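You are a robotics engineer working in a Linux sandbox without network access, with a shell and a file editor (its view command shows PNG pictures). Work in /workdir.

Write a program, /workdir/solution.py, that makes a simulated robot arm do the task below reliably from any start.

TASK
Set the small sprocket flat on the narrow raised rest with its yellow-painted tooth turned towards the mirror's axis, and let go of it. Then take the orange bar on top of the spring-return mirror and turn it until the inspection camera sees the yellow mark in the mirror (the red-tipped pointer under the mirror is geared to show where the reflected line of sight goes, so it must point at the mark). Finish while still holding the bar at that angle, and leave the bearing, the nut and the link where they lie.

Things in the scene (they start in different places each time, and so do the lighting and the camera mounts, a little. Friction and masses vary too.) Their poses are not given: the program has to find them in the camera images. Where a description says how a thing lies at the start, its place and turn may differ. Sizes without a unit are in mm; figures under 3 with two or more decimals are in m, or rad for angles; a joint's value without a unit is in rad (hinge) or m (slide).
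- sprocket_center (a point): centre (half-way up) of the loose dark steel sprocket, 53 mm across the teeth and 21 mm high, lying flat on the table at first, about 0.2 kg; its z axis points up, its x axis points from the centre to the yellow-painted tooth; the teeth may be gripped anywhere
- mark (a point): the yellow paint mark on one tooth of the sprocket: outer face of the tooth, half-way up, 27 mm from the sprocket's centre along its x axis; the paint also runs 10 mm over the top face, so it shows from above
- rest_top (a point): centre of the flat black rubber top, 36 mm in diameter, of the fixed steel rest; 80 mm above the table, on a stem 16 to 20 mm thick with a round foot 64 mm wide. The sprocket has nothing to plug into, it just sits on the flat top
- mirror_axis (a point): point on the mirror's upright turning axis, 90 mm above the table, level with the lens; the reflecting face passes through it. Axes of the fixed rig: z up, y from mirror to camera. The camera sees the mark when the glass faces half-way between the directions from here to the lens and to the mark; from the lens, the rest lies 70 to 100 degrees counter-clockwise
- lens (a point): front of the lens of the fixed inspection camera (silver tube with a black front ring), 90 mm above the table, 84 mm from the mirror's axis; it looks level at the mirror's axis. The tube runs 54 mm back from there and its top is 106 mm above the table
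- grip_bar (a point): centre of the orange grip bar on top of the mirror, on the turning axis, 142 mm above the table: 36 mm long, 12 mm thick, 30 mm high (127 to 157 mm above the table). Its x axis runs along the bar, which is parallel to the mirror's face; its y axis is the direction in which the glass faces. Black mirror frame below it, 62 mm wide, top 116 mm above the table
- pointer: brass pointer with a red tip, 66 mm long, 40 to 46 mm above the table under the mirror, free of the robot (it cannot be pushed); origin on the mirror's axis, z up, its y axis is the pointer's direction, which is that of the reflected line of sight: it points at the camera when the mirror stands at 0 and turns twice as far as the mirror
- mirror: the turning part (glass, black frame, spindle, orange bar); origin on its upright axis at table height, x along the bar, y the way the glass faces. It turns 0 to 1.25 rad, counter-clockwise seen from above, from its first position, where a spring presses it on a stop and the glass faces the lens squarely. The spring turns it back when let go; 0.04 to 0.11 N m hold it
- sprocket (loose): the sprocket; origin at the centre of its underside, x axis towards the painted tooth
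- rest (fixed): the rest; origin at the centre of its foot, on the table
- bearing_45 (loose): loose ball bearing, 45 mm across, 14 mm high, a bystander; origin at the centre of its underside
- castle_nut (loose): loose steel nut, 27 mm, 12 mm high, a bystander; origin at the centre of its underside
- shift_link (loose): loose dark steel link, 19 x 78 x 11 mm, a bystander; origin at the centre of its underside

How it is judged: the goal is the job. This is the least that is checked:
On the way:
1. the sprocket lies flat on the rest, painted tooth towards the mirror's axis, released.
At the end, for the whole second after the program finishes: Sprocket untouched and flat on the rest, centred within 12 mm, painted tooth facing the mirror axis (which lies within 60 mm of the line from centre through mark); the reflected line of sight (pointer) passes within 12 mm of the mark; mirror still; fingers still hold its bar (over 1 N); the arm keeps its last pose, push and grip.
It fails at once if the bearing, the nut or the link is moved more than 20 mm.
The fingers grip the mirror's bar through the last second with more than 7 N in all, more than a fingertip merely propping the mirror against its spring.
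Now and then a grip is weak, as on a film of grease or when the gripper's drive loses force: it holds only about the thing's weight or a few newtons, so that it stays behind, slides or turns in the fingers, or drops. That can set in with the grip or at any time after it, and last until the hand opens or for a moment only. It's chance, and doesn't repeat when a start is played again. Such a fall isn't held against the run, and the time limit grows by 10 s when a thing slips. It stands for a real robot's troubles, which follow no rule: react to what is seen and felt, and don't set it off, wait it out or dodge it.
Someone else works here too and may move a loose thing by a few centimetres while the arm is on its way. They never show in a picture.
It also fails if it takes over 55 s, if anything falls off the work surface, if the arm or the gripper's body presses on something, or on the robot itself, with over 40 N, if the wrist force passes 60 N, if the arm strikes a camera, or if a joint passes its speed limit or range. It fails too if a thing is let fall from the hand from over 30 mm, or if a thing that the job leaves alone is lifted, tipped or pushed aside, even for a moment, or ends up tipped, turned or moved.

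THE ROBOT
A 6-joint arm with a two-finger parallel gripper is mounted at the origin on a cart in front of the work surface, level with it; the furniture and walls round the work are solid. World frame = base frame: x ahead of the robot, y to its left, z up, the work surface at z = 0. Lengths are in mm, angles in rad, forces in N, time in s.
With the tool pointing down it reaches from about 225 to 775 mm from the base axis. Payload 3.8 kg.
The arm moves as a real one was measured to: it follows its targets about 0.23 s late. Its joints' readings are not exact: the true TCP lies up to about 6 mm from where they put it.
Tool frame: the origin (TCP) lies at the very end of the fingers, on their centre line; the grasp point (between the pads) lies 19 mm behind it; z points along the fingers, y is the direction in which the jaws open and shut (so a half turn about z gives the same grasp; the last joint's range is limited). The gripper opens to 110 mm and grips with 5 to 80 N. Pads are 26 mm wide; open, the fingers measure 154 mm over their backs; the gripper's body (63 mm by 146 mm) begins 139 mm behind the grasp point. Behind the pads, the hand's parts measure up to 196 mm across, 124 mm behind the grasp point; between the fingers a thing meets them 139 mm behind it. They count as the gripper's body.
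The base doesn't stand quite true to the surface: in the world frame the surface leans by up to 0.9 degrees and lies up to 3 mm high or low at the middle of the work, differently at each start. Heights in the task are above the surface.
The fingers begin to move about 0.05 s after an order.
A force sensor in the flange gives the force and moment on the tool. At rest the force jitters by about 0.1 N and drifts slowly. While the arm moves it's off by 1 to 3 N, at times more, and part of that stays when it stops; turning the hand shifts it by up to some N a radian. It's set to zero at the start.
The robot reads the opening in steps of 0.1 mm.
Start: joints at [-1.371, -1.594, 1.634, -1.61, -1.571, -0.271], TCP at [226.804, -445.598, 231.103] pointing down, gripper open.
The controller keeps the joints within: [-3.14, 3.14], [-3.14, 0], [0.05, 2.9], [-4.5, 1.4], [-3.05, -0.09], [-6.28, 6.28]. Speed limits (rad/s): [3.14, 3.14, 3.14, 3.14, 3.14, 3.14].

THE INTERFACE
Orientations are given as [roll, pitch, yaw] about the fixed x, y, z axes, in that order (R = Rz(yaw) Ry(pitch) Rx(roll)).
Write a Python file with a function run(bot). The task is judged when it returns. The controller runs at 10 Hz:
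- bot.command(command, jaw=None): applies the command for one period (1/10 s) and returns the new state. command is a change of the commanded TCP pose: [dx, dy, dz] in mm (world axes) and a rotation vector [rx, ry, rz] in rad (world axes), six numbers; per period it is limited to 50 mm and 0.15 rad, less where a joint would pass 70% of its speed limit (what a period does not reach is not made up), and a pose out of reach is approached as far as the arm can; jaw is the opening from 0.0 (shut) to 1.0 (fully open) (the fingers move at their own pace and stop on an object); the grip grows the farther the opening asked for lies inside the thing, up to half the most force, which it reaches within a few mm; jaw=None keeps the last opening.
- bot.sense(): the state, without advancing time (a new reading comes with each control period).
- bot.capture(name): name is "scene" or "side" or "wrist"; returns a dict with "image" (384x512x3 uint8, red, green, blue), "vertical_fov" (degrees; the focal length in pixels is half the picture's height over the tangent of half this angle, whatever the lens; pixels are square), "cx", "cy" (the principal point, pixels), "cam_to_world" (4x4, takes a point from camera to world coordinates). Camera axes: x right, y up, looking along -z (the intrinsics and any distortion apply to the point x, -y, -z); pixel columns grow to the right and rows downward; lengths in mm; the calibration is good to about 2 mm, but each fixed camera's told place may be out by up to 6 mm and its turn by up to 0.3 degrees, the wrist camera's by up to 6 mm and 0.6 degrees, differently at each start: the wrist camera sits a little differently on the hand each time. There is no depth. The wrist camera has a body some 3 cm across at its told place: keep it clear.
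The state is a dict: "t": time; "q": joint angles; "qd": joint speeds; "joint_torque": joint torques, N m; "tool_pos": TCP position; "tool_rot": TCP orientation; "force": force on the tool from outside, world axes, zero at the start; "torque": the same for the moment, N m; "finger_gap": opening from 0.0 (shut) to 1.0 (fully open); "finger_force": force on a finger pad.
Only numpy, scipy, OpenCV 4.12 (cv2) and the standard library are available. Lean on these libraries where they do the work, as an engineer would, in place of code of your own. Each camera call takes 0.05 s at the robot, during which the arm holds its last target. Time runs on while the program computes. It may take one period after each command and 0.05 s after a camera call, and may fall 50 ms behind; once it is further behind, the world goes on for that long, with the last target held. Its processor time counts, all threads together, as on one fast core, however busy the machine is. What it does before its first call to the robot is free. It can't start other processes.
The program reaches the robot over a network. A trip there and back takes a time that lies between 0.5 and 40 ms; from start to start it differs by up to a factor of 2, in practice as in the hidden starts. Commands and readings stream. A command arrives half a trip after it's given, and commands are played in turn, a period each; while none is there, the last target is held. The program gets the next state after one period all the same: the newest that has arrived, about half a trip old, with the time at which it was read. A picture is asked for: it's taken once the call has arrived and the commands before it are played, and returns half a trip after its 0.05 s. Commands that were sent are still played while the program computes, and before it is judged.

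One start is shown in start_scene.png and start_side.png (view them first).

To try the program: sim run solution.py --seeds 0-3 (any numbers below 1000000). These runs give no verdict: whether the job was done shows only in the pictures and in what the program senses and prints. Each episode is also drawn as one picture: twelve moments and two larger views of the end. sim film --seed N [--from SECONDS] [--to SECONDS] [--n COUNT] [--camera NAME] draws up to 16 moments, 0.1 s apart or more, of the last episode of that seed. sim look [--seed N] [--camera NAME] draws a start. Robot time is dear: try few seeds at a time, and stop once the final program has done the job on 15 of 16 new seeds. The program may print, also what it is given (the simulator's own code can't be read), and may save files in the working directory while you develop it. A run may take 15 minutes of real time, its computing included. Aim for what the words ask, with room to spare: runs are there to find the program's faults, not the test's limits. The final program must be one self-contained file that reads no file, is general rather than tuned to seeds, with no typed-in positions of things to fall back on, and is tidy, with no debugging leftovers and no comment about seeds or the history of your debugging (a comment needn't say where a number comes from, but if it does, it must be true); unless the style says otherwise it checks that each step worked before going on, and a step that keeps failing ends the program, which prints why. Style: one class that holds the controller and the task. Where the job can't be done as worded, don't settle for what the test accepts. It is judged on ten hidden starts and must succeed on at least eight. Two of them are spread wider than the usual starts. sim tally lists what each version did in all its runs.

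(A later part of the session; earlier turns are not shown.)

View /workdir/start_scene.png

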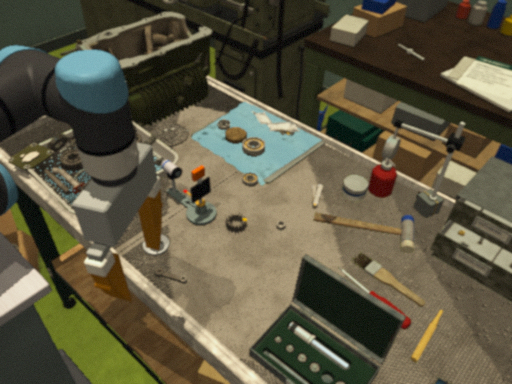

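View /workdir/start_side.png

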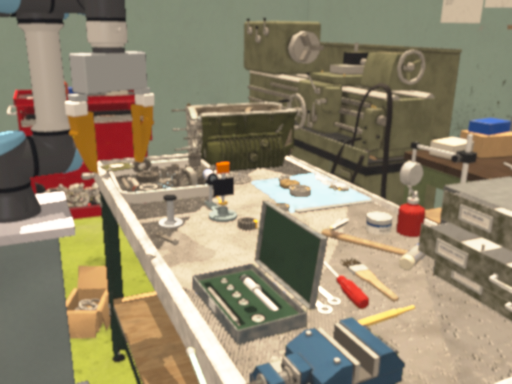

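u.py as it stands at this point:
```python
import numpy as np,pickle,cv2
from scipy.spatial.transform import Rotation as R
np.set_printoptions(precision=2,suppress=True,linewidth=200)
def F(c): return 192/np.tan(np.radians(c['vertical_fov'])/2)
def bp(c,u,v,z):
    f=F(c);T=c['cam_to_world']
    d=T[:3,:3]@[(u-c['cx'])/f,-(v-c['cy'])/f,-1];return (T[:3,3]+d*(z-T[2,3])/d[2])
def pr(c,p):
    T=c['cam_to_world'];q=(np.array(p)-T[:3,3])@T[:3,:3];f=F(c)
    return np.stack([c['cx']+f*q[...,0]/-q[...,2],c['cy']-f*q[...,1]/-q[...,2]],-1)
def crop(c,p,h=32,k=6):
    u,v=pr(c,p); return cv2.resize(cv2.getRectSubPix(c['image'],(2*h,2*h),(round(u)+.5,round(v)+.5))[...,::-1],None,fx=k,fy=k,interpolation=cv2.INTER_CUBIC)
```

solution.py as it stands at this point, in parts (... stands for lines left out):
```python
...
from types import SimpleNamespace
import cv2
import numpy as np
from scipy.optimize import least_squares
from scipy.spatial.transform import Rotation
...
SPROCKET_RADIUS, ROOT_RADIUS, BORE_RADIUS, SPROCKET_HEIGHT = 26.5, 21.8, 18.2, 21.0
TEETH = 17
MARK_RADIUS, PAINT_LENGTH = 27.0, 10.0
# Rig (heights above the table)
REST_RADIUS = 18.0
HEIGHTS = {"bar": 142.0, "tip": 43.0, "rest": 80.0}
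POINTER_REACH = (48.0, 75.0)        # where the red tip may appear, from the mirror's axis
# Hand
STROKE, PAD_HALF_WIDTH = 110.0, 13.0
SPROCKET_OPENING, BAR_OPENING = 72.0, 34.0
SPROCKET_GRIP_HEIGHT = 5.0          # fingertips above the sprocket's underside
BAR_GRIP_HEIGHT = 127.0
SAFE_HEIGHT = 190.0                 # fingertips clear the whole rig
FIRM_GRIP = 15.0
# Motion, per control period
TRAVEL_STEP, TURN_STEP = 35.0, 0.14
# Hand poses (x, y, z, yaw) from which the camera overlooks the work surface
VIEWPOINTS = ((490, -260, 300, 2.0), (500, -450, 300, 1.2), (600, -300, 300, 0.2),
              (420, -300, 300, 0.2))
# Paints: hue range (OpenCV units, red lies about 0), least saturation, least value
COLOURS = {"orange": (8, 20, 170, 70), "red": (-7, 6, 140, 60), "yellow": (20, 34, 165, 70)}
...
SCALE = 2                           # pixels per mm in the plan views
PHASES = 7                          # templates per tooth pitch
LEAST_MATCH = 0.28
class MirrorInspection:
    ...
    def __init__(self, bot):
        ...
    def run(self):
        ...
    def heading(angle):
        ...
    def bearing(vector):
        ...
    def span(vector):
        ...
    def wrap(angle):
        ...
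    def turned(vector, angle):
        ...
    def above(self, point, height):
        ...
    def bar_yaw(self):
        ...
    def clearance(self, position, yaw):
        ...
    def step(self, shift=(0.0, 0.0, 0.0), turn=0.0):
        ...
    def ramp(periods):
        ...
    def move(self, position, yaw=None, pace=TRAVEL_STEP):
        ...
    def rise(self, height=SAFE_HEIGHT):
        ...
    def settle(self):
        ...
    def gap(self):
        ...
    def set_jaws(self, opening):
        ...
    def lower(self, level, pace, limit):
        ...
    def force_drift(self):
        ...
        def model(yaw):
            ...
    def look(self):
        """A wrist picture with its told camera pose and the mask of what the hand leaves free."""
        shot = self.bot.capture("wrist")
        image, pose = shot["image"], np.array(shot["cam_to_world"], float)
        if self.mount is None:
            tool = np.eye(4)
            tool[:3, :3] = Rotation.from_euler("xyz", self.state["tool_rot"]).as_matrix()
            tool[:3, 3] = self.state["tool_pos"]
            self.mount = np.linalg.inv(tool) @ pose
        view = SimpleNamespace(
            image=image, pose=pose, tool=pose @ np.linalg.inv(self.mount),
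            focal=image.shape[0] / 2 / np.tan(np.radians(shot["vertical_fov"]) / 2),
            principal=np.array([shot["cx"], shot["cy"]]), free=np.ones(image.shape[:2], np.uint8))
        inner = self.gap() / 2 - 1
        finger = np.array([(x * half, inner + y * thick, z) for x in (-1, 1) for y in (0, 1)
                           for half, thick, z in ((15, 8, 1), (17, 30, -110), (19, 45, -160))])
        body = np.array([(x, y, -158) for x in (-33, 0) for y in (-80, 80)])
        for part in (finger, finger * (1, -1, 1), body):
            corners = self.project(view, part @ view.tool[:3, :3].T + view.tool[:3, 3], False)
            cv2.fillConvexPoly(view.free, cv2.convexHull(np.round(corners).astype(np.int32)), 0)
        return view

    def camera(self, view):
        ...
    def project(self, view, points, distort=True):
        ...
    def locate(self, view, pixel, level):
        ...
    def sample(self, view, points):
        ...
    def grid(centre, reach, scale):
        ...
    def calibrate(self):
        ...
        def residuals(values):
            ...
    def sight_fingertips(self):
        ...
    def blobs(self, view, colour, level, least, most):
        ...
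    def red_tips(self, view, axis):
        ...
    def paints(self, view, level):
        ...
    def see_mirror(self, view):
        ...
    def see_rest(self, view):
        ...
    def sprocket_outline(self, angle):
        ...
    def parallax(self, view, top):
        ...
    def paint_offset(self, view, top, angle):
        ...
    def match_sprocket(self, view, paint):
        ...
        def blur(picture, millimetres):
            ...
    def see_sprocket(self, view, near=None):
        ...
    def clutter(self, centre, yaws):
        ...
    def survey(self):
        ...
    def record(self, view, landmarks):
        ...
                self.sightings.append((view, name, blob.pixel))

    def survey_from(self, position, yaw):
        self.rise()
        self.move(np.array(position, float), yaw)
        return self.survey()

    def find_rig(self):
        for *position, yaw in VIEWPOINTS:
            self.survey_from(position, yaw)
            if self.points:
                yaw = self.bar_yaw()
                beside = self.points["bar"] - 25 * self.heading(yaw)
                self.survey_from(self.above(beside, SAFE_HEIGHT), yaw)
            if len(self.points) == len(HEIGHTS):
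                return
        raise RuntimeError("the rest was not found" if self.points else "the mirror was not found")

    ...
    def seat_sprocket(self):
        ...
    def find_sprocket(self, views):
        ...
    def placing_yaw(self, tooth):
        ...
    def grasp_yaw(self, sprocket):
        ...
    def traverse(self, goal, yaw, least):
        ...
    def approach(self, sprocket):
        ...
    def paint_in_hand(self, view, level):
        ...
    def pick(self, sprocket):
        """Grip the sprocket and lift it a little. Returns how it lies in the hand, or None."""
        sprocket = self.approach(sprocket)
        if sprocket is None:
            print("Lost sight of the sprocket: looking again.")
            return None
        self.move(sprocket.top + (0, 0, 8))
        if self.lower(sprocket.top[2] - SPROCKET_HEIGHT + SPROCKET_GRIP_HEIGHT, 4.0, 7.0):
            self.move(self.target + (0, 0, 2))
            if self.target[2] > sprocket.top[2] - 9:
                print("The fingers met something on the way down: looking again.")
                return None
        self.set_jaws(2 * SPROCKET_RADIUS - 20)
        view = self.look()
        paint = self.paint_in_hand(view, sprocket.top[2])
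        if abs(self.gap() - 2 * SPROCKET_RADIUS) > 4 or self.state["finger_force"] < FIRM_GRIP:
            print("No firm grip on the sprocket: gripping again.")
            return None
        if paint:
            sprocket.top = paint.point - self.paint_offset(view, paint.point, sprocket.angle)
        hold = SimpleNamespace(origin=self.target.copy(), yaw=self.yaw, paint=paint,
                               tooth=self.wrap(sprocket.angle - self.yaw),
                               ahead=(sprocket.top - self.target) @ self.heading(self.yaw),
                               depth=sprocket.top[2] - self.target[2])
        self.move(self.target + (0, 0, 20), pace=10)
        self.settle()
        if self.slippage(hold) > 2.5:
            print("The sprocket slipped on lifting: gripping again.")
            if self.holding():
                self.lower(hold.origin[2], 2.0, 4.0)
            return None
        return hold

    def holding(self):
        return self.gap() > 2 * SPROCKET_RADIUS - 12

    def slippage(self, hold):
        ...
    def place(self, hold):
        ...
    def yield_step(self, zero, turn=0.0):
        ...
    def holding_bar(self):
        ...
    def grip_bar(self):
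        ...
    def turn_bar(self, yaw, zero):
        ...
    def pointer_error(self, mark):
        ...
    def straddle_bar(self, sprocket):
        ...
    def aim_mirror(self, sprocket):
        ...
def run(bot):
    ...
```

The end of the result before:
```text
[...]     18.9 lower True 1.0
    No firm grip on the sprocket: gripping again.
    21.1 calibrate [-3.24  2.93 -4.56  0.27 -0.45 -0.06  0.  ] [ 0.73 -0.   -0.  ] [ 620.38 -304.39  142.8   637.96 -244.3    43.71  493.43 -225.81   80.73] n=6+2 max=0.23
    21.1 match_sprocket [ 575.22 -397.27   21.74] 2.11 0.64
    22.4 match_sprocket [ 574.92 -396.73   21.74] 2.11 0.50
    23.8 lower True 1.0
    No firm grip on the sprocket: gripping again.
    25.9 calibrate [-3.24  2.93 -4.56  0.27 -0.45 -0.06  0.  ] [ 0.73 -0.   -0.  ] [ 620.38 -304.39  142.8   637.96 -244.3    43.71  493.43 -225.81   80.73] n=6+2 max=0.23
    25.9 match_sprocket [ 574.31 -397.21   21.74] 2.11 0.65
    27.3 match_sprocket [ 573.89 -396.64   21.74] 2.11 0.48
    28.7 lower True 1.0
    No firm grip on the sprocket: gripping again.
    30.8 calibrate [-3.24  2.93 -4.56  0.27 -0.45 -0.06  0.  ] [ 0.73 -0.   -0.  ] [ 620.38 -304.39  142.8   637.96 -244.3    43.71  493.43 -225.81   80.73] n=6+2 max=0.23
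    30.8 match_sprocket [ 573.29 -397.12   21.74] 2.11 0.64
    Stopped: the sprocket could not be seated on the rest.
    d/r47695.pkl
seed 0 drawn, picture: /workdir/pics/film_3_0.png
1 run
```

```bash
cd /workdir; cat > lg.py <<'E'
import sys;from u import *
S,C=pickle.load(open(f'd/r{sys.argv[1]}.pkl','rb'))
for s,t,y,j in S:
    if float(sys.argv[2])<=s['t']<=float(sys.argv[3]): print(f"{s['t']:.1f}",s['tool_pos'],t-s['tool_pos'],f"{s['tool_rot'][2]:.3f}",s['force'],f"j{j*110:.0f} g{s['finger_gap']*110:.1f} ff{s['finger_force']:.1f}")
E
python3 lg.py 47695 7.2 10.4; python3 -c "
from u import *
S,C=pickle.load(open('d/r47695.pkl','rb'))
for c in C[:6]: print(c[1]['tool_rot'][2],c[1]['q'],c[1]['force'])"
```

```text
7.3 [ 580.46 -397.31   50.03] [ -0.12   0.11 -12.3 ] 1.650 [ 3.44 -1.41 -1.2 ] j72 g72.0 ff0.0
7.4 [ 580.34 -397.2    43.24] [ 0.   0.  -5.5] 1.650 [ 3.73 -1.15 -0.42] j72 g72.0 ff0.0
7.5 [ 580.33 -397.19   40.1 ] [ 0.   -0.01 -2.36] 1.650 [ 3.58 -1.22 -0.47] j72 g72.0 ff0.0
7.6 [ 580.33 -397.18   38.71] [ 0.01 -0.02 -0.98] 1.650 [ 3.74 -0.9  -0.16] j72 g72.0 ff0.0
7.7 [ 580.33 -397.21   37.92] [-1.26  0.11 -4.19] 1.650 [ 3.83 -0.69  0.29] j72 g72.0 ff0.0
7.8 [ 579.98 -397.2    36.56] [-2.18  0.2  -6.83] 1.650 [ 3.69 -0.88  0.54] j72 g72.0 ff0.0
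7.9 [ 579.16 -397.14   33.86] [-1.36  0.15 -8.13] 1.650 [ 3.72 -0.47  0.26] j72 g72.0 ff0.0
8.0 [ 578.48 -397.09   30.45] [-0.68  0.09 -8.71] 1.650 [ 3.28 -1.42  0.11] j72 g72.0 ff0.0
8.1 [ 578.12 -397.05   26.71] [-0.32  0.06 -8.97] 1.650 [ 3.32 -1.27 -0.02] j72 g72.0 ff0.0
8.2 [ 577.96 -397.05   22.81] [-0.16  0.05 -9.08] 1.650 [ 3.11 -1.29  0.8 ] j72 g72.0 ff0.0
8.3 [ 577.88 -397.02   18.85] [-0.08  0.03 -9.11] 1.650 [ 3.3  -2.22  0.82] j72 g72.0 ff0.0
8.4 [ 577.85 -397.03   14.86] [-0.05  0.03 -9.13] 1.650 [ 2.74 -1.67  0.34] j72 g72.0 ff0.0
8.5 [ 577.82 -397.02   10.93] [-0.02  0.02 -5.2 ] 1.650 [ 3.45 -0.71 -0.29] j72 g72.0 ff0.0
8.6 [ 577.76 -396.96    8.12] [ 0.04 -0.04 -2.39] 1.650 [ 3.31 -1.74 -0.67] j72 g72.0 ff0.0
8.7 [ 577.87 -397.05    6.94] [-0.07  0.05 -1.2 ] 1.650 [ 2.45 -0.31  4.79] j72 g72.0 ff2.3
8.8 [ 577.96 -397.12    6.72] [-0.16  0.12 -0.99] 1.650 [0.83 0.73 7.73] j72 g72.0 ff3.8
8.9 [ 577.98 -397.14    6.65] [-0.18  0.14  0.07] 1.650 [0.25 1.12 8.65] j72 g72.0 ff4.3
9.0 [ 577.95 -397.12    6.81] [-0.15  0.12  0.92] 1.650 [1.07 0.41 6.78] j72 g72.0 ff3.2
9.1 [ 577.9  -397.06    7.15] [-0.1   0.07  1.57] 1.650 [ 2.24 -0.55  2.53] j72 g72.0 ff1.2
9.2 [ 577.84 -397.02    7.67] [-0.04  0.02  1.05] 1.650 [ 3.07 -1.3   0.01] j33 g65.2 ff0.0
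9.3 [ 577.72 -396.9     8.02] [ 0.08 -0.09  0.7 ] 1.650 [ 3.55 -1.21 -2.36] j33 g48.7 ff40.0
9.4 [ 577.69 -396.89    8.23] [ 0.11 -0.1   0.5 ] 1.650 [ 3.44 -1.36 -2.27] j33 g48.7 ff40.0
9.6 [ 577.7  -396.89    8.42] [ 0.1  -0.11  0.31] 1.650 [ 3.59 -1.5   0.19] j72 g55.7 ff0.0
9.7 [ 577.8  -397.01    8.68] [-0.    0.01  0.05] 1.650 [ 3.28 -1.6   0.02] j72 g70.0 ff0.0
9.8 [ 577.8  -397.01    8.71] [-0.    0.01  0.01] 1.650 [ 3.33 -1.38 -0.21] j72 g71.8 ff0.0
9.9 [ 577.81 -397.      8.73] [-0.01  0.01 -0.01] 1.650 [ 3.24 -1.41 -0.15] j72 g71.9 ff0.0
10.0 [ 577.75 -396.94    8.82] [ 0.05 -0.06  7.84] 1.650 [ 3.31 -1.46 -0.67] j72 g72.0 ff0.0
10.1 [ 577.68 -396.89   11.33] [ 0.12 -0.11 21.2 ] 1.650 [ 3.64 -1.1  -0.79] j72 g72.0 ff0.0
10.2 [ 577.68 -396.87   19.05] [ 0.12 -0.12 37.3 ] 1.650 [ 2.82 -0.87 -2.14] j72 g72.0 ff0.0
10.3 [ 577.81 -397.02   33.49] [-0.01  0.02 54.62] 1.650 [ 3.47 -1.6  -1.05] j72 g72.0 ff0.0
10.4 [ 578.15 -397.35   55.09] [-0.35  0.35 56.83] 1.650 [ 2.85 -0.51 -0.43] j72 g72.0 ff0.0
2.0416006535992 [-1.37 -1.59  1.63 -1.61 -1.57 -0.27] [0. 0. 0.]
2.0004286536257703 [-0.73 -1.45  1.31 -1.43 -1.57  0.41] [ 0.38  0.15 -0.79]
-0.2934793459501346 [-0.66 -1.18  1.24 -1.63 -1.57  2.77] [  3.71 -16.44  -0.26]
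1.6499806372953876 [-0.79 -1.01  1.39 -1.94 -1.57  0.7 ] [ 3.74 -0.9  -0.16]
1.649992589766232 [-0.79 -0.99  1.43 -2.01 -1.57  0.7 ] [ 3.44 -1.36 -2.27]
1.6499926470761075 [-0.79 -1.08  1.23 -1.73 -1.57  0.7 ] [ 3.29 -1.58 -0.69]
```

```bash
cd /workdir; cat > off.py <<'E'
from u import *
import solution as so
class FB:
    def __init__(s,st): s.st=st
    def sense(s): return s.st
    def capture(s,n): return s.c
def mk(C):
    return so.MirrorInspection(FB(C[0][1]))
def vw(m,c,restore=False):
    m.bot.c=c[0];m.state=c[1]
    if restore: m.correction,m.table,m.points=c[2:]
    return m.look()
E
cat > t.py <<'E'
from off import *
A=[(c,s) for n,c,s in pickle.load(open('d/e1.pkl','rb')) if n=='wrist']
B=pickle.load(open('d/r47695.pkl','rb'))[1]
m=mk(B);vw(m,B[0]);m.sight_fingertips();print([p for _,_,p in m.fingertips]);ims=[]
for c in B[1:6]+A[::-1]:
    v=vw(m,c);m.record(v,m.see_mirror(v));m.record(v,m.see_rest(v));m.calibrate()
    print(m.correction*[1,1,1,57,57,57,100],m.table*[1,57,57],np.hstack(list(m.points.values())),len(m.sightings))
    im=v.image[...,::-1].copy();im[cv2.morphologyEx(v.free,cv2.MORPH_GRADIENT,None)>0]=(255,0,255);ims.append(im)
for v,n,p in m.sightings: print(n,p,m.project(v,m.points[n])-p)
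for v,n,p in m.fingertips: print(p,m.project(v,n)-p)
cv2.imwrite('m.png',np.vstack([np.hstack(ims[:3]),np.hstack(ims[3:6])]))
E
python3 t.py
```

View /workdir/m.png

```text
[array([338.5 , 205.76]), array([204.55, 205.62])]
[-1.27  3.39 -4.28  0.13  0.08  0.07  0.18] [ 0. -0.  0.] [ 622.08 -303.    142.    640.64 -242.21   43.    495.13 -224.22   80.  ] 3
[-3.24  2.93 -4.56  0.27 -0.45 -0.06  0.38] [ 0.73 -0.   -0.  ] [ 620.38 -304.39  142.79  637.96 -244.3    43.7   493.43 -225.81   80.72] 6
[-3.24  2.93 -4.56  0.27 -0.45 -0.06  0.38] [ 0.73 -0.   -0.  ] [ 620.38 -304.39  142.8   637.96 -244.3    43.71  493.43 -225.81   80.73] 6
[-3.24  2.93 -4.56  0.27 -0.45 -0.06  0.38] [ 0.73 -0.   -0.  ] [ 620.38 -304.39  142.8   637.96 -244.3    43.71  493.43 -225.81   80.73] 6
[-3.24  2.93 -4.56  0.27 -0.45 -0.06  0.38] [ 0.73 -0.   -0.  ] [ 620.38 -304.39  142.8   637.96 -244.3    43.71  493.43 -225.81   80.73] 6
[-3.24  2.93 -4.56  0.27 -0.45 -0.06  0.38] [ 0.73 -0.   -0.  ] [ 620.38 -304.39  142.8   637.96 -244.3    43.71  493.43 -225.81   80.73] 6
[-2.95  3.18 -4.57  0.21 -0.37 -0.22  0.41] [ 1.81 -0.05  0.02] [ 620.03 -304.56  143.84  637.87 -244.7    44.8   494.02 -225.7    82.04] 7
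[-2.97  3.08 -4.77  0.23 -0.38 -0.27  0.29] [ 1.87 -0.02  0.01] [ 619.68 -304.56  143.95  637.8  -244.85   44.86  494.07 -225.77   81.95] 10
[-3.15  3.74 -4.72  0.08 -0.37 -0.42 -0.54] [ 4.57  0.48 -0.22] [ 618.33 -304.73  147.66  637.21 -245.57   47.7   494.25 -225.9    82.21] 13
[-3.15  3.74 -4.72  0.08 -0.37 -0.42 -0.54] [ 4.57  0.48 -0.22] [ 618.33 -304.73  147.66  637.21 -245.57   47.7   494.25 -225.9    82.21] 13
[-3.15  3.74 -4.72  0.08 -0.37 -0.42 -0.54] [ 4.57  0.48 -0.22] [ 618.33 -304.73  147.66  637.21 -245.57   47.7   494.25 -225.9    82.21] 13
[-3.05  3.56 -4.82  0.12 -0.36 -0.46 -0.38] [ 4.61  0.5  -0.24] [ 618.4  -304.71  147.81  637.15 -245.56   47.69  494.28 -225.85   82.11] 16
[-2.94  3.71 -5.    0.09 -0.34 -0.52 -1.42] [ 4.74  0.5  -0.23] [ 618.41 -304.76  147.87  637.23 -245.64   47.86  494.25 -225.72   82.27] 17
bar [186.37 115.39] [0.44 0.24]
tip [176.97 147.41] [ 0.22 -0.19]
rest [249.39 195.97] [-0.06 -0.25]
bar [265.35 228.56] [ 0.08 -0.14]
tip [306.95 203.11] [ 0.04 -0.09]
rest [297.65  88.77] [-0.09  0.01]
rest [257.52 207.58] [-0.    0.03]
bar [263.29 206.68] [-0.06  0.3 ]
tip [305.9  187.06] [ 0.03 -0.21]
rest [295.71  67.63] [-0.1  -0.03]
bar [271.21 204.91] [-0.58 -0.24]
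tip [233.67 216.87] [-0.33  0.11]
rest [322.97 283.25] [0.12 0.77]
bar [163.84 137.07] [0.44 0.1 ]
tip [158.45 164.38] [-0.04 -0.26]
rest [231.95 219.19] [-0.16 -0.02]
rest [ 26.82 239.67] [-0.09 -0.17]
[338.5  205.76] [ 0.03 -0.79]
[204.55 205.62] [0.11 0.75]
```

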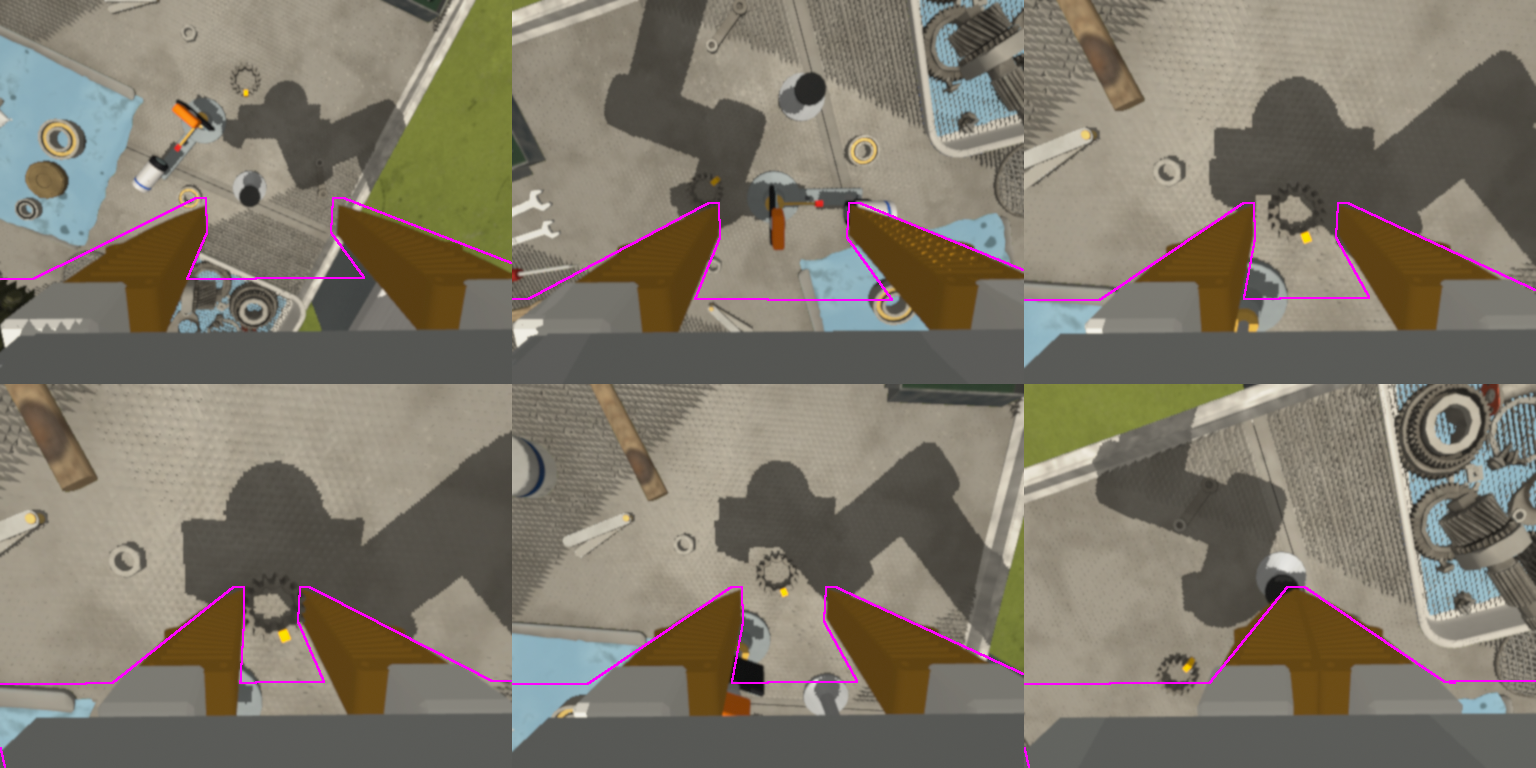

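```bash
cd /workdir; cat > ed.py <<'E'
def ed(*pairs):
    s=open('solution.py').read()
    for a,b in pairs:
        assert s.count(a)==1,(s.count(a),a)
        s=s.replace(a,b)
    open('solution.py','w').write(s)
    open('dev.py','w').write(s+open('devtail.py').read())
E
python3 - <<'E'
from ed import ed
ed(("for x in (-33, 0)","for x in (-27, 0)"),
("SPROCKET_GRIP_HEIGHT = 5.0","SPROCKET_GRIP_HEIGHT = 6.0"),
("        if abs(self.gap() - 2 * SPROCKET_RADIUS) > 4 or self.state","        if not self.holding() or self.state"),
("return self.gap() > 2 * SPROCKET_RADIUS - 12","return 2 * ROOT_RADIUS - 3 < self.gap() < 2 * SPROCKET_RADIUS + 5"),
("""                yaw = self.bar_yaw()
                beside = self.points["bar"] - 25 * self.heading(yaw)
                self.survey_from(self.above(beside, SAFE_HEIGHT), yaw)
""","""                for turn, aside in ((1.1, -130), (0.0, 110)):
                    yaw = self.bar_yaw() + turn
                    beside = self.points["bar"] + self.turned((25, aside, 0), yaw)
                    beside[:2] *= min(1, EASY_REACH / self.span(beside))
                    self.survey_from(self.above(beside, SAFE_HEIGHT + 10), yaw)
"""),
("    def find_rig(self):\n",'    def find_rig(self):\n        """Find the mirror, then see the rig from either side, which gives its heights."""\n'),
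("FIRM_GRIP = 15.0\n","EASY_REACH = 740.0\nFIRM_GRIP = 15.0\n"),
("((1.1, -130), (0.0, 110))","((1.1, 130), (0.0, -120))"),
)
E
sim run dev.py --seeds 0-1
```

```text
seed 0: ran (25.88 s, 0.15 s of it while the program computed)
  peaks (forces smoothed over 0.04 s; joint_speed as a share of its limit): {'wrist_N': 21.7, 'joint_speed': 0.47}
  printed:
    1.8 calibrate [-1.27  3.39 -4.28  0.13  0.08  0.07  0.  ] [ 0. -0.  0.] [ 622.08 -303.    142.    640.64 -242.21   43.    495.13 -224.22   80.  ] n=3+2 max=0.00
    3.5 calibrate [-2.2   2.82 -4.52  0.28 -0.17  0.03  0.  ] [ 1.01 -0.03  0.02] [ 621.25 -303.62  143.01  639.46 -243.45   44.02  494.53 -225.82   81.16] n=4+2 max=0.20
    5.2 calibrate [-2.67  3.12 -4.34  0.22 -0.32 -0.31  0.01] [-1.71  0.05 -0.03] [ 620.84 -304.33  140.29  638.94 -244.12   41.27  493.5  -225.12   78.04] n=5+2 max=0.33
    5.2 match_sprocket [ 579.17 -397.9    19.29] 2.11 0.51
    5.2 match_sprocket [ 615.4  -277.81   19.29] 5.07 0.09
    8.1 match_sprocket [ 577.49 -396.2    19.28] 2.11 0.51
    9.3 lower True 2.3
    10.6 slippage 0.12 gap 48.7 ff 40.0 tooth 0.46 ahead 1.6
    14.0 slippage 0.06 gap 48.7 ff 40.0 tooth 0.46 ahead 1.6
    15.5 lower True 8.8
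    16.8 calibrate [-2.67  3.12 -4.34  0.22 -0.32 -0.31  0.01] [-1.71  0.05 -0.03] [ 620.84 -304.33  140.29  638.94 -244.12   41.27  493.5  -225.12   78.04] n=5+2 max=0.33
    16.8 match_sprocket [ 517.16 -246.79   19.19] 5.70 0.11
    16.8 match_sprocket [ 493.75 -224.19   99.04] 5.70 0.34
    16.8 match_sprocket [ 657.91 -325.11   19.31] 2.59 0.07
    Sprocket on the rest: 1.0 mm off centre, tooth 1 degrees off the mirror's axis.
    18.7 calibrate [-2.92  3.   -4.44  0.24 -0.39 -0.29  0.01] [-1.94  0.04 -0.02] [ 620.45 -304.34  140.02  638.69 -244.36   41.05  493.41 -225.07   77.84] n=7+2 max=0.32
    18.7 match_sprocket [ 480.4  -208.67   18.93] 5.86 0.13
    18.7 match_sprocket [ 491.44 -221.46   98.84] 5.70 0.54
    20.1 lower False 0.0
    23.6 pointer_error 0.03845207125619288 [ -0.02  -0.65 -14.97] [-2.01  2.62  0.68] ff 40.0 gap 10.8
    24.4 pointer_error -0.001858174017690395 [ -0.03  -0.65 -14.97] [-1.81  2.57  0.41] ff 40.0 gap 10.8
    Done: holding the bar, the pointer passes 0.2 mm from the mark.
    d/r47695.pkl
seed 1: ran (25.82 s, 0.13 s of it while the program computed)
  peaks (forces smoothed over 0.04 s; joint_speed as a share of its limit): {'wrist_N': 20.62, 'joint_speed': 0.41}
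  printed:
    1.8 calibrate [ 2.75  2.1  -4.35  0.09 -0.08  0.21  0.  ] [ 0. -0. -0.] [ 614.4  -313.17  142.    607.07 -253.48   43.    450.1  -319.98   80.  ] n=3+2 max=0.00
    3.2 calibrate [ 2.32  1.32 -4.35  0.29 -0.2   0.2   0.  ] [ 0.37 -0.01 -0.  ] [ 614.29 -313.8   142.37  606.9  -254.59   43.37  450.23 -321.25   80.43] n=4+2 max=0.24
    4.9 calibrate [ 1.69  1.28 -4.06  0.33 -0.4  -0.18  0.01] [-2.41  0.09  0.  ] [ 613.81 -314.92  139.59  606.24 -255.67   40.58  448.34 -321.46   77.19] n=5+2 max=0.43
    4.9 match_sprocket [ 447.73 -515.55   18.29] 3.48 0.75
    8.6 match_sprocket [ 445.26 -516.38   18.29] 3.48 0.60
    9.8 lower True 2.6
    11.1 slippage 0.52 gap 48.9 ff 40.0 tooth -0.09 ahead 0.2
    14.6 slippage 0.21 gap 48.9 ff 40.0 tooth -0.09 ahead 0.2
    16.2 lower True 7.2
    17.5 calibrate [ 1.96  1.21 -4.24  0.44 -0.31 -0.47 -0.  ] [ 4.34 -0.14 -0.  ] [ 612.72 -316.16  146.34  605.85 -257.77   47.35  449.77 -321.76   84.99] n=6+2 max=1.18
    17.5 match_sprocket [ 500.17 -294.11   25.64] 4.54 0.09
    17.5 match_sprocket [ 446.01 -322.63  105.99] 0.05 0.30
    Sprocket on the rest: 3.8 mm off centre, tooth 1 degrees off the mirror's axis.
    19.3 calibrate [ 2.17  1.33 -4.33  0.39 -0.27 -0.45 -0.01] [ 4.12 -0.14  0.  ] [ 612.56 -316.16  146.07  605.92 -257.07   47.18  449.85 -321.66   84.76] n=8+2 max=1.28
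    19.3 match_sprocket [ 428.21 -318.03   25.53] 6.18 0.09
    19.3 match_sprocket [ 446.37 -322.21  105.76] 0.05 0.53
    20.8 lower False 0.0
    24.3 pointer_error -0.002939362241090482 [  0.     0.1  -14.95] [-2.51  2.8   2.27] ff 40.8 gap 10.2
    Done: holding the bar, the pointer passes 0.4 mm from the mark.
    d/r19532.pkl
seed 0 drawn, picture: /workdir/pics/film_5_0.png
seed 1 drawn, picture: /workdir/pics/film_5_1.png
2 run
```

```bash
cd /workdir; cat > sh.py <<'E'
import sys;from off import *
S,C=pickle.load(open(f'd/r{sys.argv[1]}.pkl','rb'));m=mk(C);ims=[]
for c in C:
    v=vw(m,c,True);im=v.image[...,::-1].copy()
    for p in m.points.values(): cv2.circle(im,tuple(m.project(v,p).round().astype(int).tolist()),1,(0,255,0),-1)
    cv2.putText(im,'%d: %.1f'%(len(ims),c[1]['t']),(5,370),0,.6,(0,255,255));ims.append(im)
ims=ims[1:]
while len(ims)%4: ims.append(0*im)
cv2.imwrite(sys.argv[2] if len(sys.argv)>2 else 'm.png',np.vstack([np.hstack(ims[i:i+4]) for i in range(0,len(ims),4)]))
E
python3 sh.py 19532; python3 lg.py 19532 9.3 10.2;python3 lg.py 19532 15.6 16.8;python3 lg.py 19532 20.6 25
```

View /workdir/m.png

View /workdir/pics/film_5_1.png

```text
9.3 [ 445.41 -516.37   19.36] [-0.15 -0.02 -9.07] -2.706 [1.7  9.61 0.44] j72 g72.0 ff0.0
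9.4 [ 445.33 -516.4    15.39] [-0.06  0.01 -9.1 ] -2.706 [ 1.19  9.13 -0.16] j72 g72.0 ff0.0
9.5 [ 445.3  -516.4    11.43] [-0.03  0.02 -8.15] -2.706 [1.65 8.82 0.06] j72 g72.0 ff0.0
9.6 [ 445.27 -516.37    7.78] [-0.01 -0.01 -4.49] -2.706 [1.54 9.4  0.48] j72 g72.0 ff0.0
9.7 [ 445.37 -516.57    5.88] [-0.11  0.19 -2.59] -2.706 [-0.77 13.11 14.28] j72 g72.0 ff6.8
9.8 [ 445.46 -516.71    5.56] [-0.2   0.33  0.32] -2.706 [-3.14 15.74 20.62] j72 g72.0 ff9.9
9.9 [ 445.42 -516.64    5.85] [-0.16  0.26  1.03] -2.706 [-2.24 14.22 14.71] j72 g72.0 ff7.1
10.0 [ 445.36 -516.52    6.31] [-0.1   0.13  1.57] -2.706 [-0.32 11.59  6.6 ] j72 g72.0 ff3.2
10.1 [ 445.34 -516.52    6.87] [-0.08  0.14  1.01] -2.706 [1.65 8.63 0.6 ] j33 g65.2 ff0.2
10.2 [ 445.23 -516.31    7.16] [ 0.03 -0.07  0.72] -2.706 [ 1.86  8.65 -2.16] j33 g48.9 ff40.0
15.7 [ 448.   -321.33   90.71] [ 0.13 -0.16 -2.73] 0.132 [-9.66  3.28 -2.97] j33 g48.9 ff40.0
15.8 [ 448.   -321.33   89.41] [ 0.13 -0.16 -2.73] 0.132 [-9.8   3.45 -2.82] j33 g48.9 ff40.0
15.9 [ 448.   -321.32   88.1 ] [ 0.13 -0.16 -2.72] 0.132 [-10.18   3.36  -3.05] j33 g48.9 ff40.0
16.0 [ 448.   -321.33   86.79] [ 0.13 -0.16 -2.71] 0.132 [-10.09   3.03  -2.63] j33 g48.9 ff40.0
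16.1 [ 448.24 -321.57   86.  ] [-0.11  0.08 -3.22] 0.132 [-11.75   5.22  10.91] j33 g48.9 ff40.0
16.2 [ 448.62 -322.01   85.74] [-0.49  0.52  0.26] 0.132 [-12.91   6.99  21.96] j33 g48.9 ff40.0
16.3 [ 448.62 -322.02   85.89] [-0.5   0.53  0.11] 0.132 [-10.53   4.47  12.45] j33 g48.9 ff40.0
16.4 [ 448.4  -321.79   85.85] [-0.28  0.31  0.15] 0.132 [-10.09   3.44   0.05] j72 g55.7 ff0.0
16.5 [ 448.14 -321.5    85.72] [-0.01  0.01  0.28] 0.132 [-10.1   3.2   0.6] j72 g70.0 ff0.0
16.6 [ 448.14 -321.5    85.87] [-0.01  0.02  0.13] 0.132 [-9.91  3.15  0.35] j72 g71.8 ff0.0
16.7 [ 448.13 -321.5    85.94] [-0.    0.01  0.06] 0.132 [-9.89  3.06  0.64] j72 g71.9 ff0.0
16.8 [ 448.07 -321.42   86.07] [ 0.06 -0.07  7.65] 0.132 [-10.12   3.24  -0.  ] j72 g72.0 ff0.0
20.6 [ 612.54 -316.14  132.08] [ 0.02 -0.02 -0.97] 0.112 [-9.61  3.16  0.52] j34 g34.0 ff0.0
20.7 [ 612.55 -316.15  131.52] [ 0.01 -0.01 -0.41] 0.112 [-9.68  2.97  0.86] j34 g34.0 ff0.0
20.8 [ 612.56 -316.14  131.29] [-0.   -0.02 -0.18] 0.112 [-9.71  2.84  0.86] j34 g34.0 ff0.0
20.9 [ 612.56 -316.16  131.19] [ 0.   -0.   -0.08] 0.112 [-9.67  2.94  0.59] j34 g34.0 ff0.0
21.0 [ 612.57 -316.16  131.15] [-0.01 -0.01 -0.04] 0.112 [-9.93  2.91  0.86] j34 g34.0 ff0.0
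21.1 [ 612.56 -316.16  131.13] [-0.   -0.01 -0.01] 0.112 [-9.69  2.76  0.77] j19 g27.6 ff0.0
21.2 [ 612.56 -316.16  131.12] [ 0.   -0.   -0.01] 0.112 [-9.39  2.82  0.9 ] j19 g20.1 ff0.0
21.3 [ 612.57 -316.16  131.12] [-0.   -0.01 -0.01] 0.112 [-9.82  2.94  0.53] j19 g19.1 ff0.0
21.4 [ 612.57 -316.16  131.12] [-0.01 -0.   -0.  ] 0.112 [-9.84  2.94  0.7 ] j17 g17.8 ff0.0
21.5 [ 612.57 -316.16  131.12] [-0.01  0.   -0.01] 0.112 [-9.59  2.87  0.74] j15 g16.2 ff0.0
21.6 [ 612.56 -316.18  131.13] [ 0.    0.02 -0.01] 0.112 [-9.48  2.81  0.88] j14 g14.7 ff0.1
21.7 [ 612.57 -316.23  131.13] [-0.01  0.07 -0.02] 0.112 [-9.87  2.06  0.65] j13 g13.5 ff0.4
21.8 [ 612.56 -316.34  131.16] [-0.    0.17 -0.04] 0.112 [-9.64  2.28  0.61] j12 g12.5 ff2.6
21.9 [ 612.56 -316.27  131.15] [ 0.01  0.11 -0.03] 0.112 [-9.77  2.57  0.8 ] j11 g11.6 ff10.3
22.0 [ 612.57 -316.27  131.15] [-0.01  0.1  -0.03] 0.112 [-9.4   2.52  0.41] j10 g10.9 ff24.0
22.1 [ 612.55 -316.25  131.15] [ 0.01  0.08 -0.03] 0.112 [-9.93  3.19  0.51] j8 g10.2 ff40.8
22.2 [ 612.55 -316.24  131.16] [ 0.01  0.08 -0.05] 0.112 [-9.91  2.92  0.73] j5 g10.2 ff40.8
22.3 [ 612.55 -316.25  131.16] [ 0.01  0.08 -0.05] 0.112 [-9.81  3.07  0.71] j0 g10.2 ff40.8
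22.4 [ 612.55 -316.24  131.16] [ 0.02  0.08 -0.04] 0.112 [-9.77  2.98  0.69] j0 g10.2 ff40.8
22.5 [ 612.55 -316.25  131.16] [ 0.01  0.09 -0.04] 0.112 [-9.92  3.21  0.89] j0 g10.2 ff40.8
22.6 [ 612.55 -316.24  131.16] [ 0.01  0.07 -0.05] 0.118 [-10.24   2.88   0.97] j0 g10.2 ff40.8
22.7 [ 612.55 -316.23  131.16] [ 0.01  0.07 -0.05] 0.135 [-9.76  2.91  0.55] j0 g10.2 ff40.8
22.8 [ 612.55 -316.21  131.15] [ 0.01  0.05 -0.04] 0.166 [-9.68  3.69  1.06] j0 g10.2 ff40.8
22.9 [ 612.55 -316.19  131.16] [ 0.01  0.02 -0.05] 0.213 [-9.66  3.93  1.29] j0 g10.2 ff40.8
23.0 [ 612.55 -316.15  131.15] [ 0.01 -0.01 -0.04] 0.270 [-10.15   3.52   0.7 ] j0 g10.2 ff40.8
23.1 [ 612.54 -316.12  131.16] [ 0.02 -0.05 -0.04] 0.333 [-9.77  3.1   0.66] j0 g10.2 ff40.8
23.2 [ 612.55 -316.08  131.17] [ 0.01 -0.09 -0.06] 0.399 [-9.58  2.91  1.28] j0 g10.2 ff40.8
23.3 [ 612.53 -316.04  131.17] [ 0.03 -0.13 -0.05] 0.466 [-10.66   2.84   1.33] j0 g10.2 ff40.8
23.4 [ 612.51 -316.    131.16] [ 0.05 -0.17 -0.04] 0.534 [-9.58  3.03  1.1 ] j0 g10.2 ff40.8
23.5 [ 612.51 -315.96  131.17] [ 0.05 -0.2  -0.05] 0.601 [-9.58  3.37  1.41] j0 g10.2 ff40.8
23.6 [ 612.49 -315.92  131.16] [ 0.07 -0.23 -0.05] 0.669 [-10.06   2.79   1.68] j0 g10.2 ff40.8
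23.7 [ 612.47 -315.89  131.15] [ 0.09 -0.26 -0.04] 0.731 [-9.7   2.4   1.85] j0 g10.2 ff40.8
23.8 [ 612.47 -315.85  131.17] [ 0.09 -0.29 -0.05] 0.782 [-9.16  2.24  2.26] j0 g10.2 ff40.8
23.9 [ 612.45 -315.84  131.16] [ 0.11 -0.31 -0.04] 0.818 [-8.72  3.05  1.93] j0 g10.2 ff40.8
24.0 [ 612.44 -315.83  131.17] [ 0.12 -0.3  -0.06] 0.840 [-9.19  3.13  2.02] j0 g10.2 ff40.8
24.1 [ 612.44 -315.8   131.15] [ 0.13 -0.3  -0.03] 0.850 [-9.54  3.01  2.  ] j0 g10.2 ff40.8
24.2 [ 612.44 -315.79  131.15] [ 0.12 -0.29 -0.04] 0.855 [-9.47  2.59  2.33] j0 g10.2 ff40.8
24.3 [ 612.45 -315.77  131.15] [ 0.11 -0.29 -0.03] 0.857 [-9.27  2.6   2.27] j0 g10.2 ff40.8
24.5 [ 612.45 -315.76  131.17] [ 0.11 -0.3  -0.05] 0.858 [-9.13  2.78  2.06] j0 g10.2 ff40.8
```

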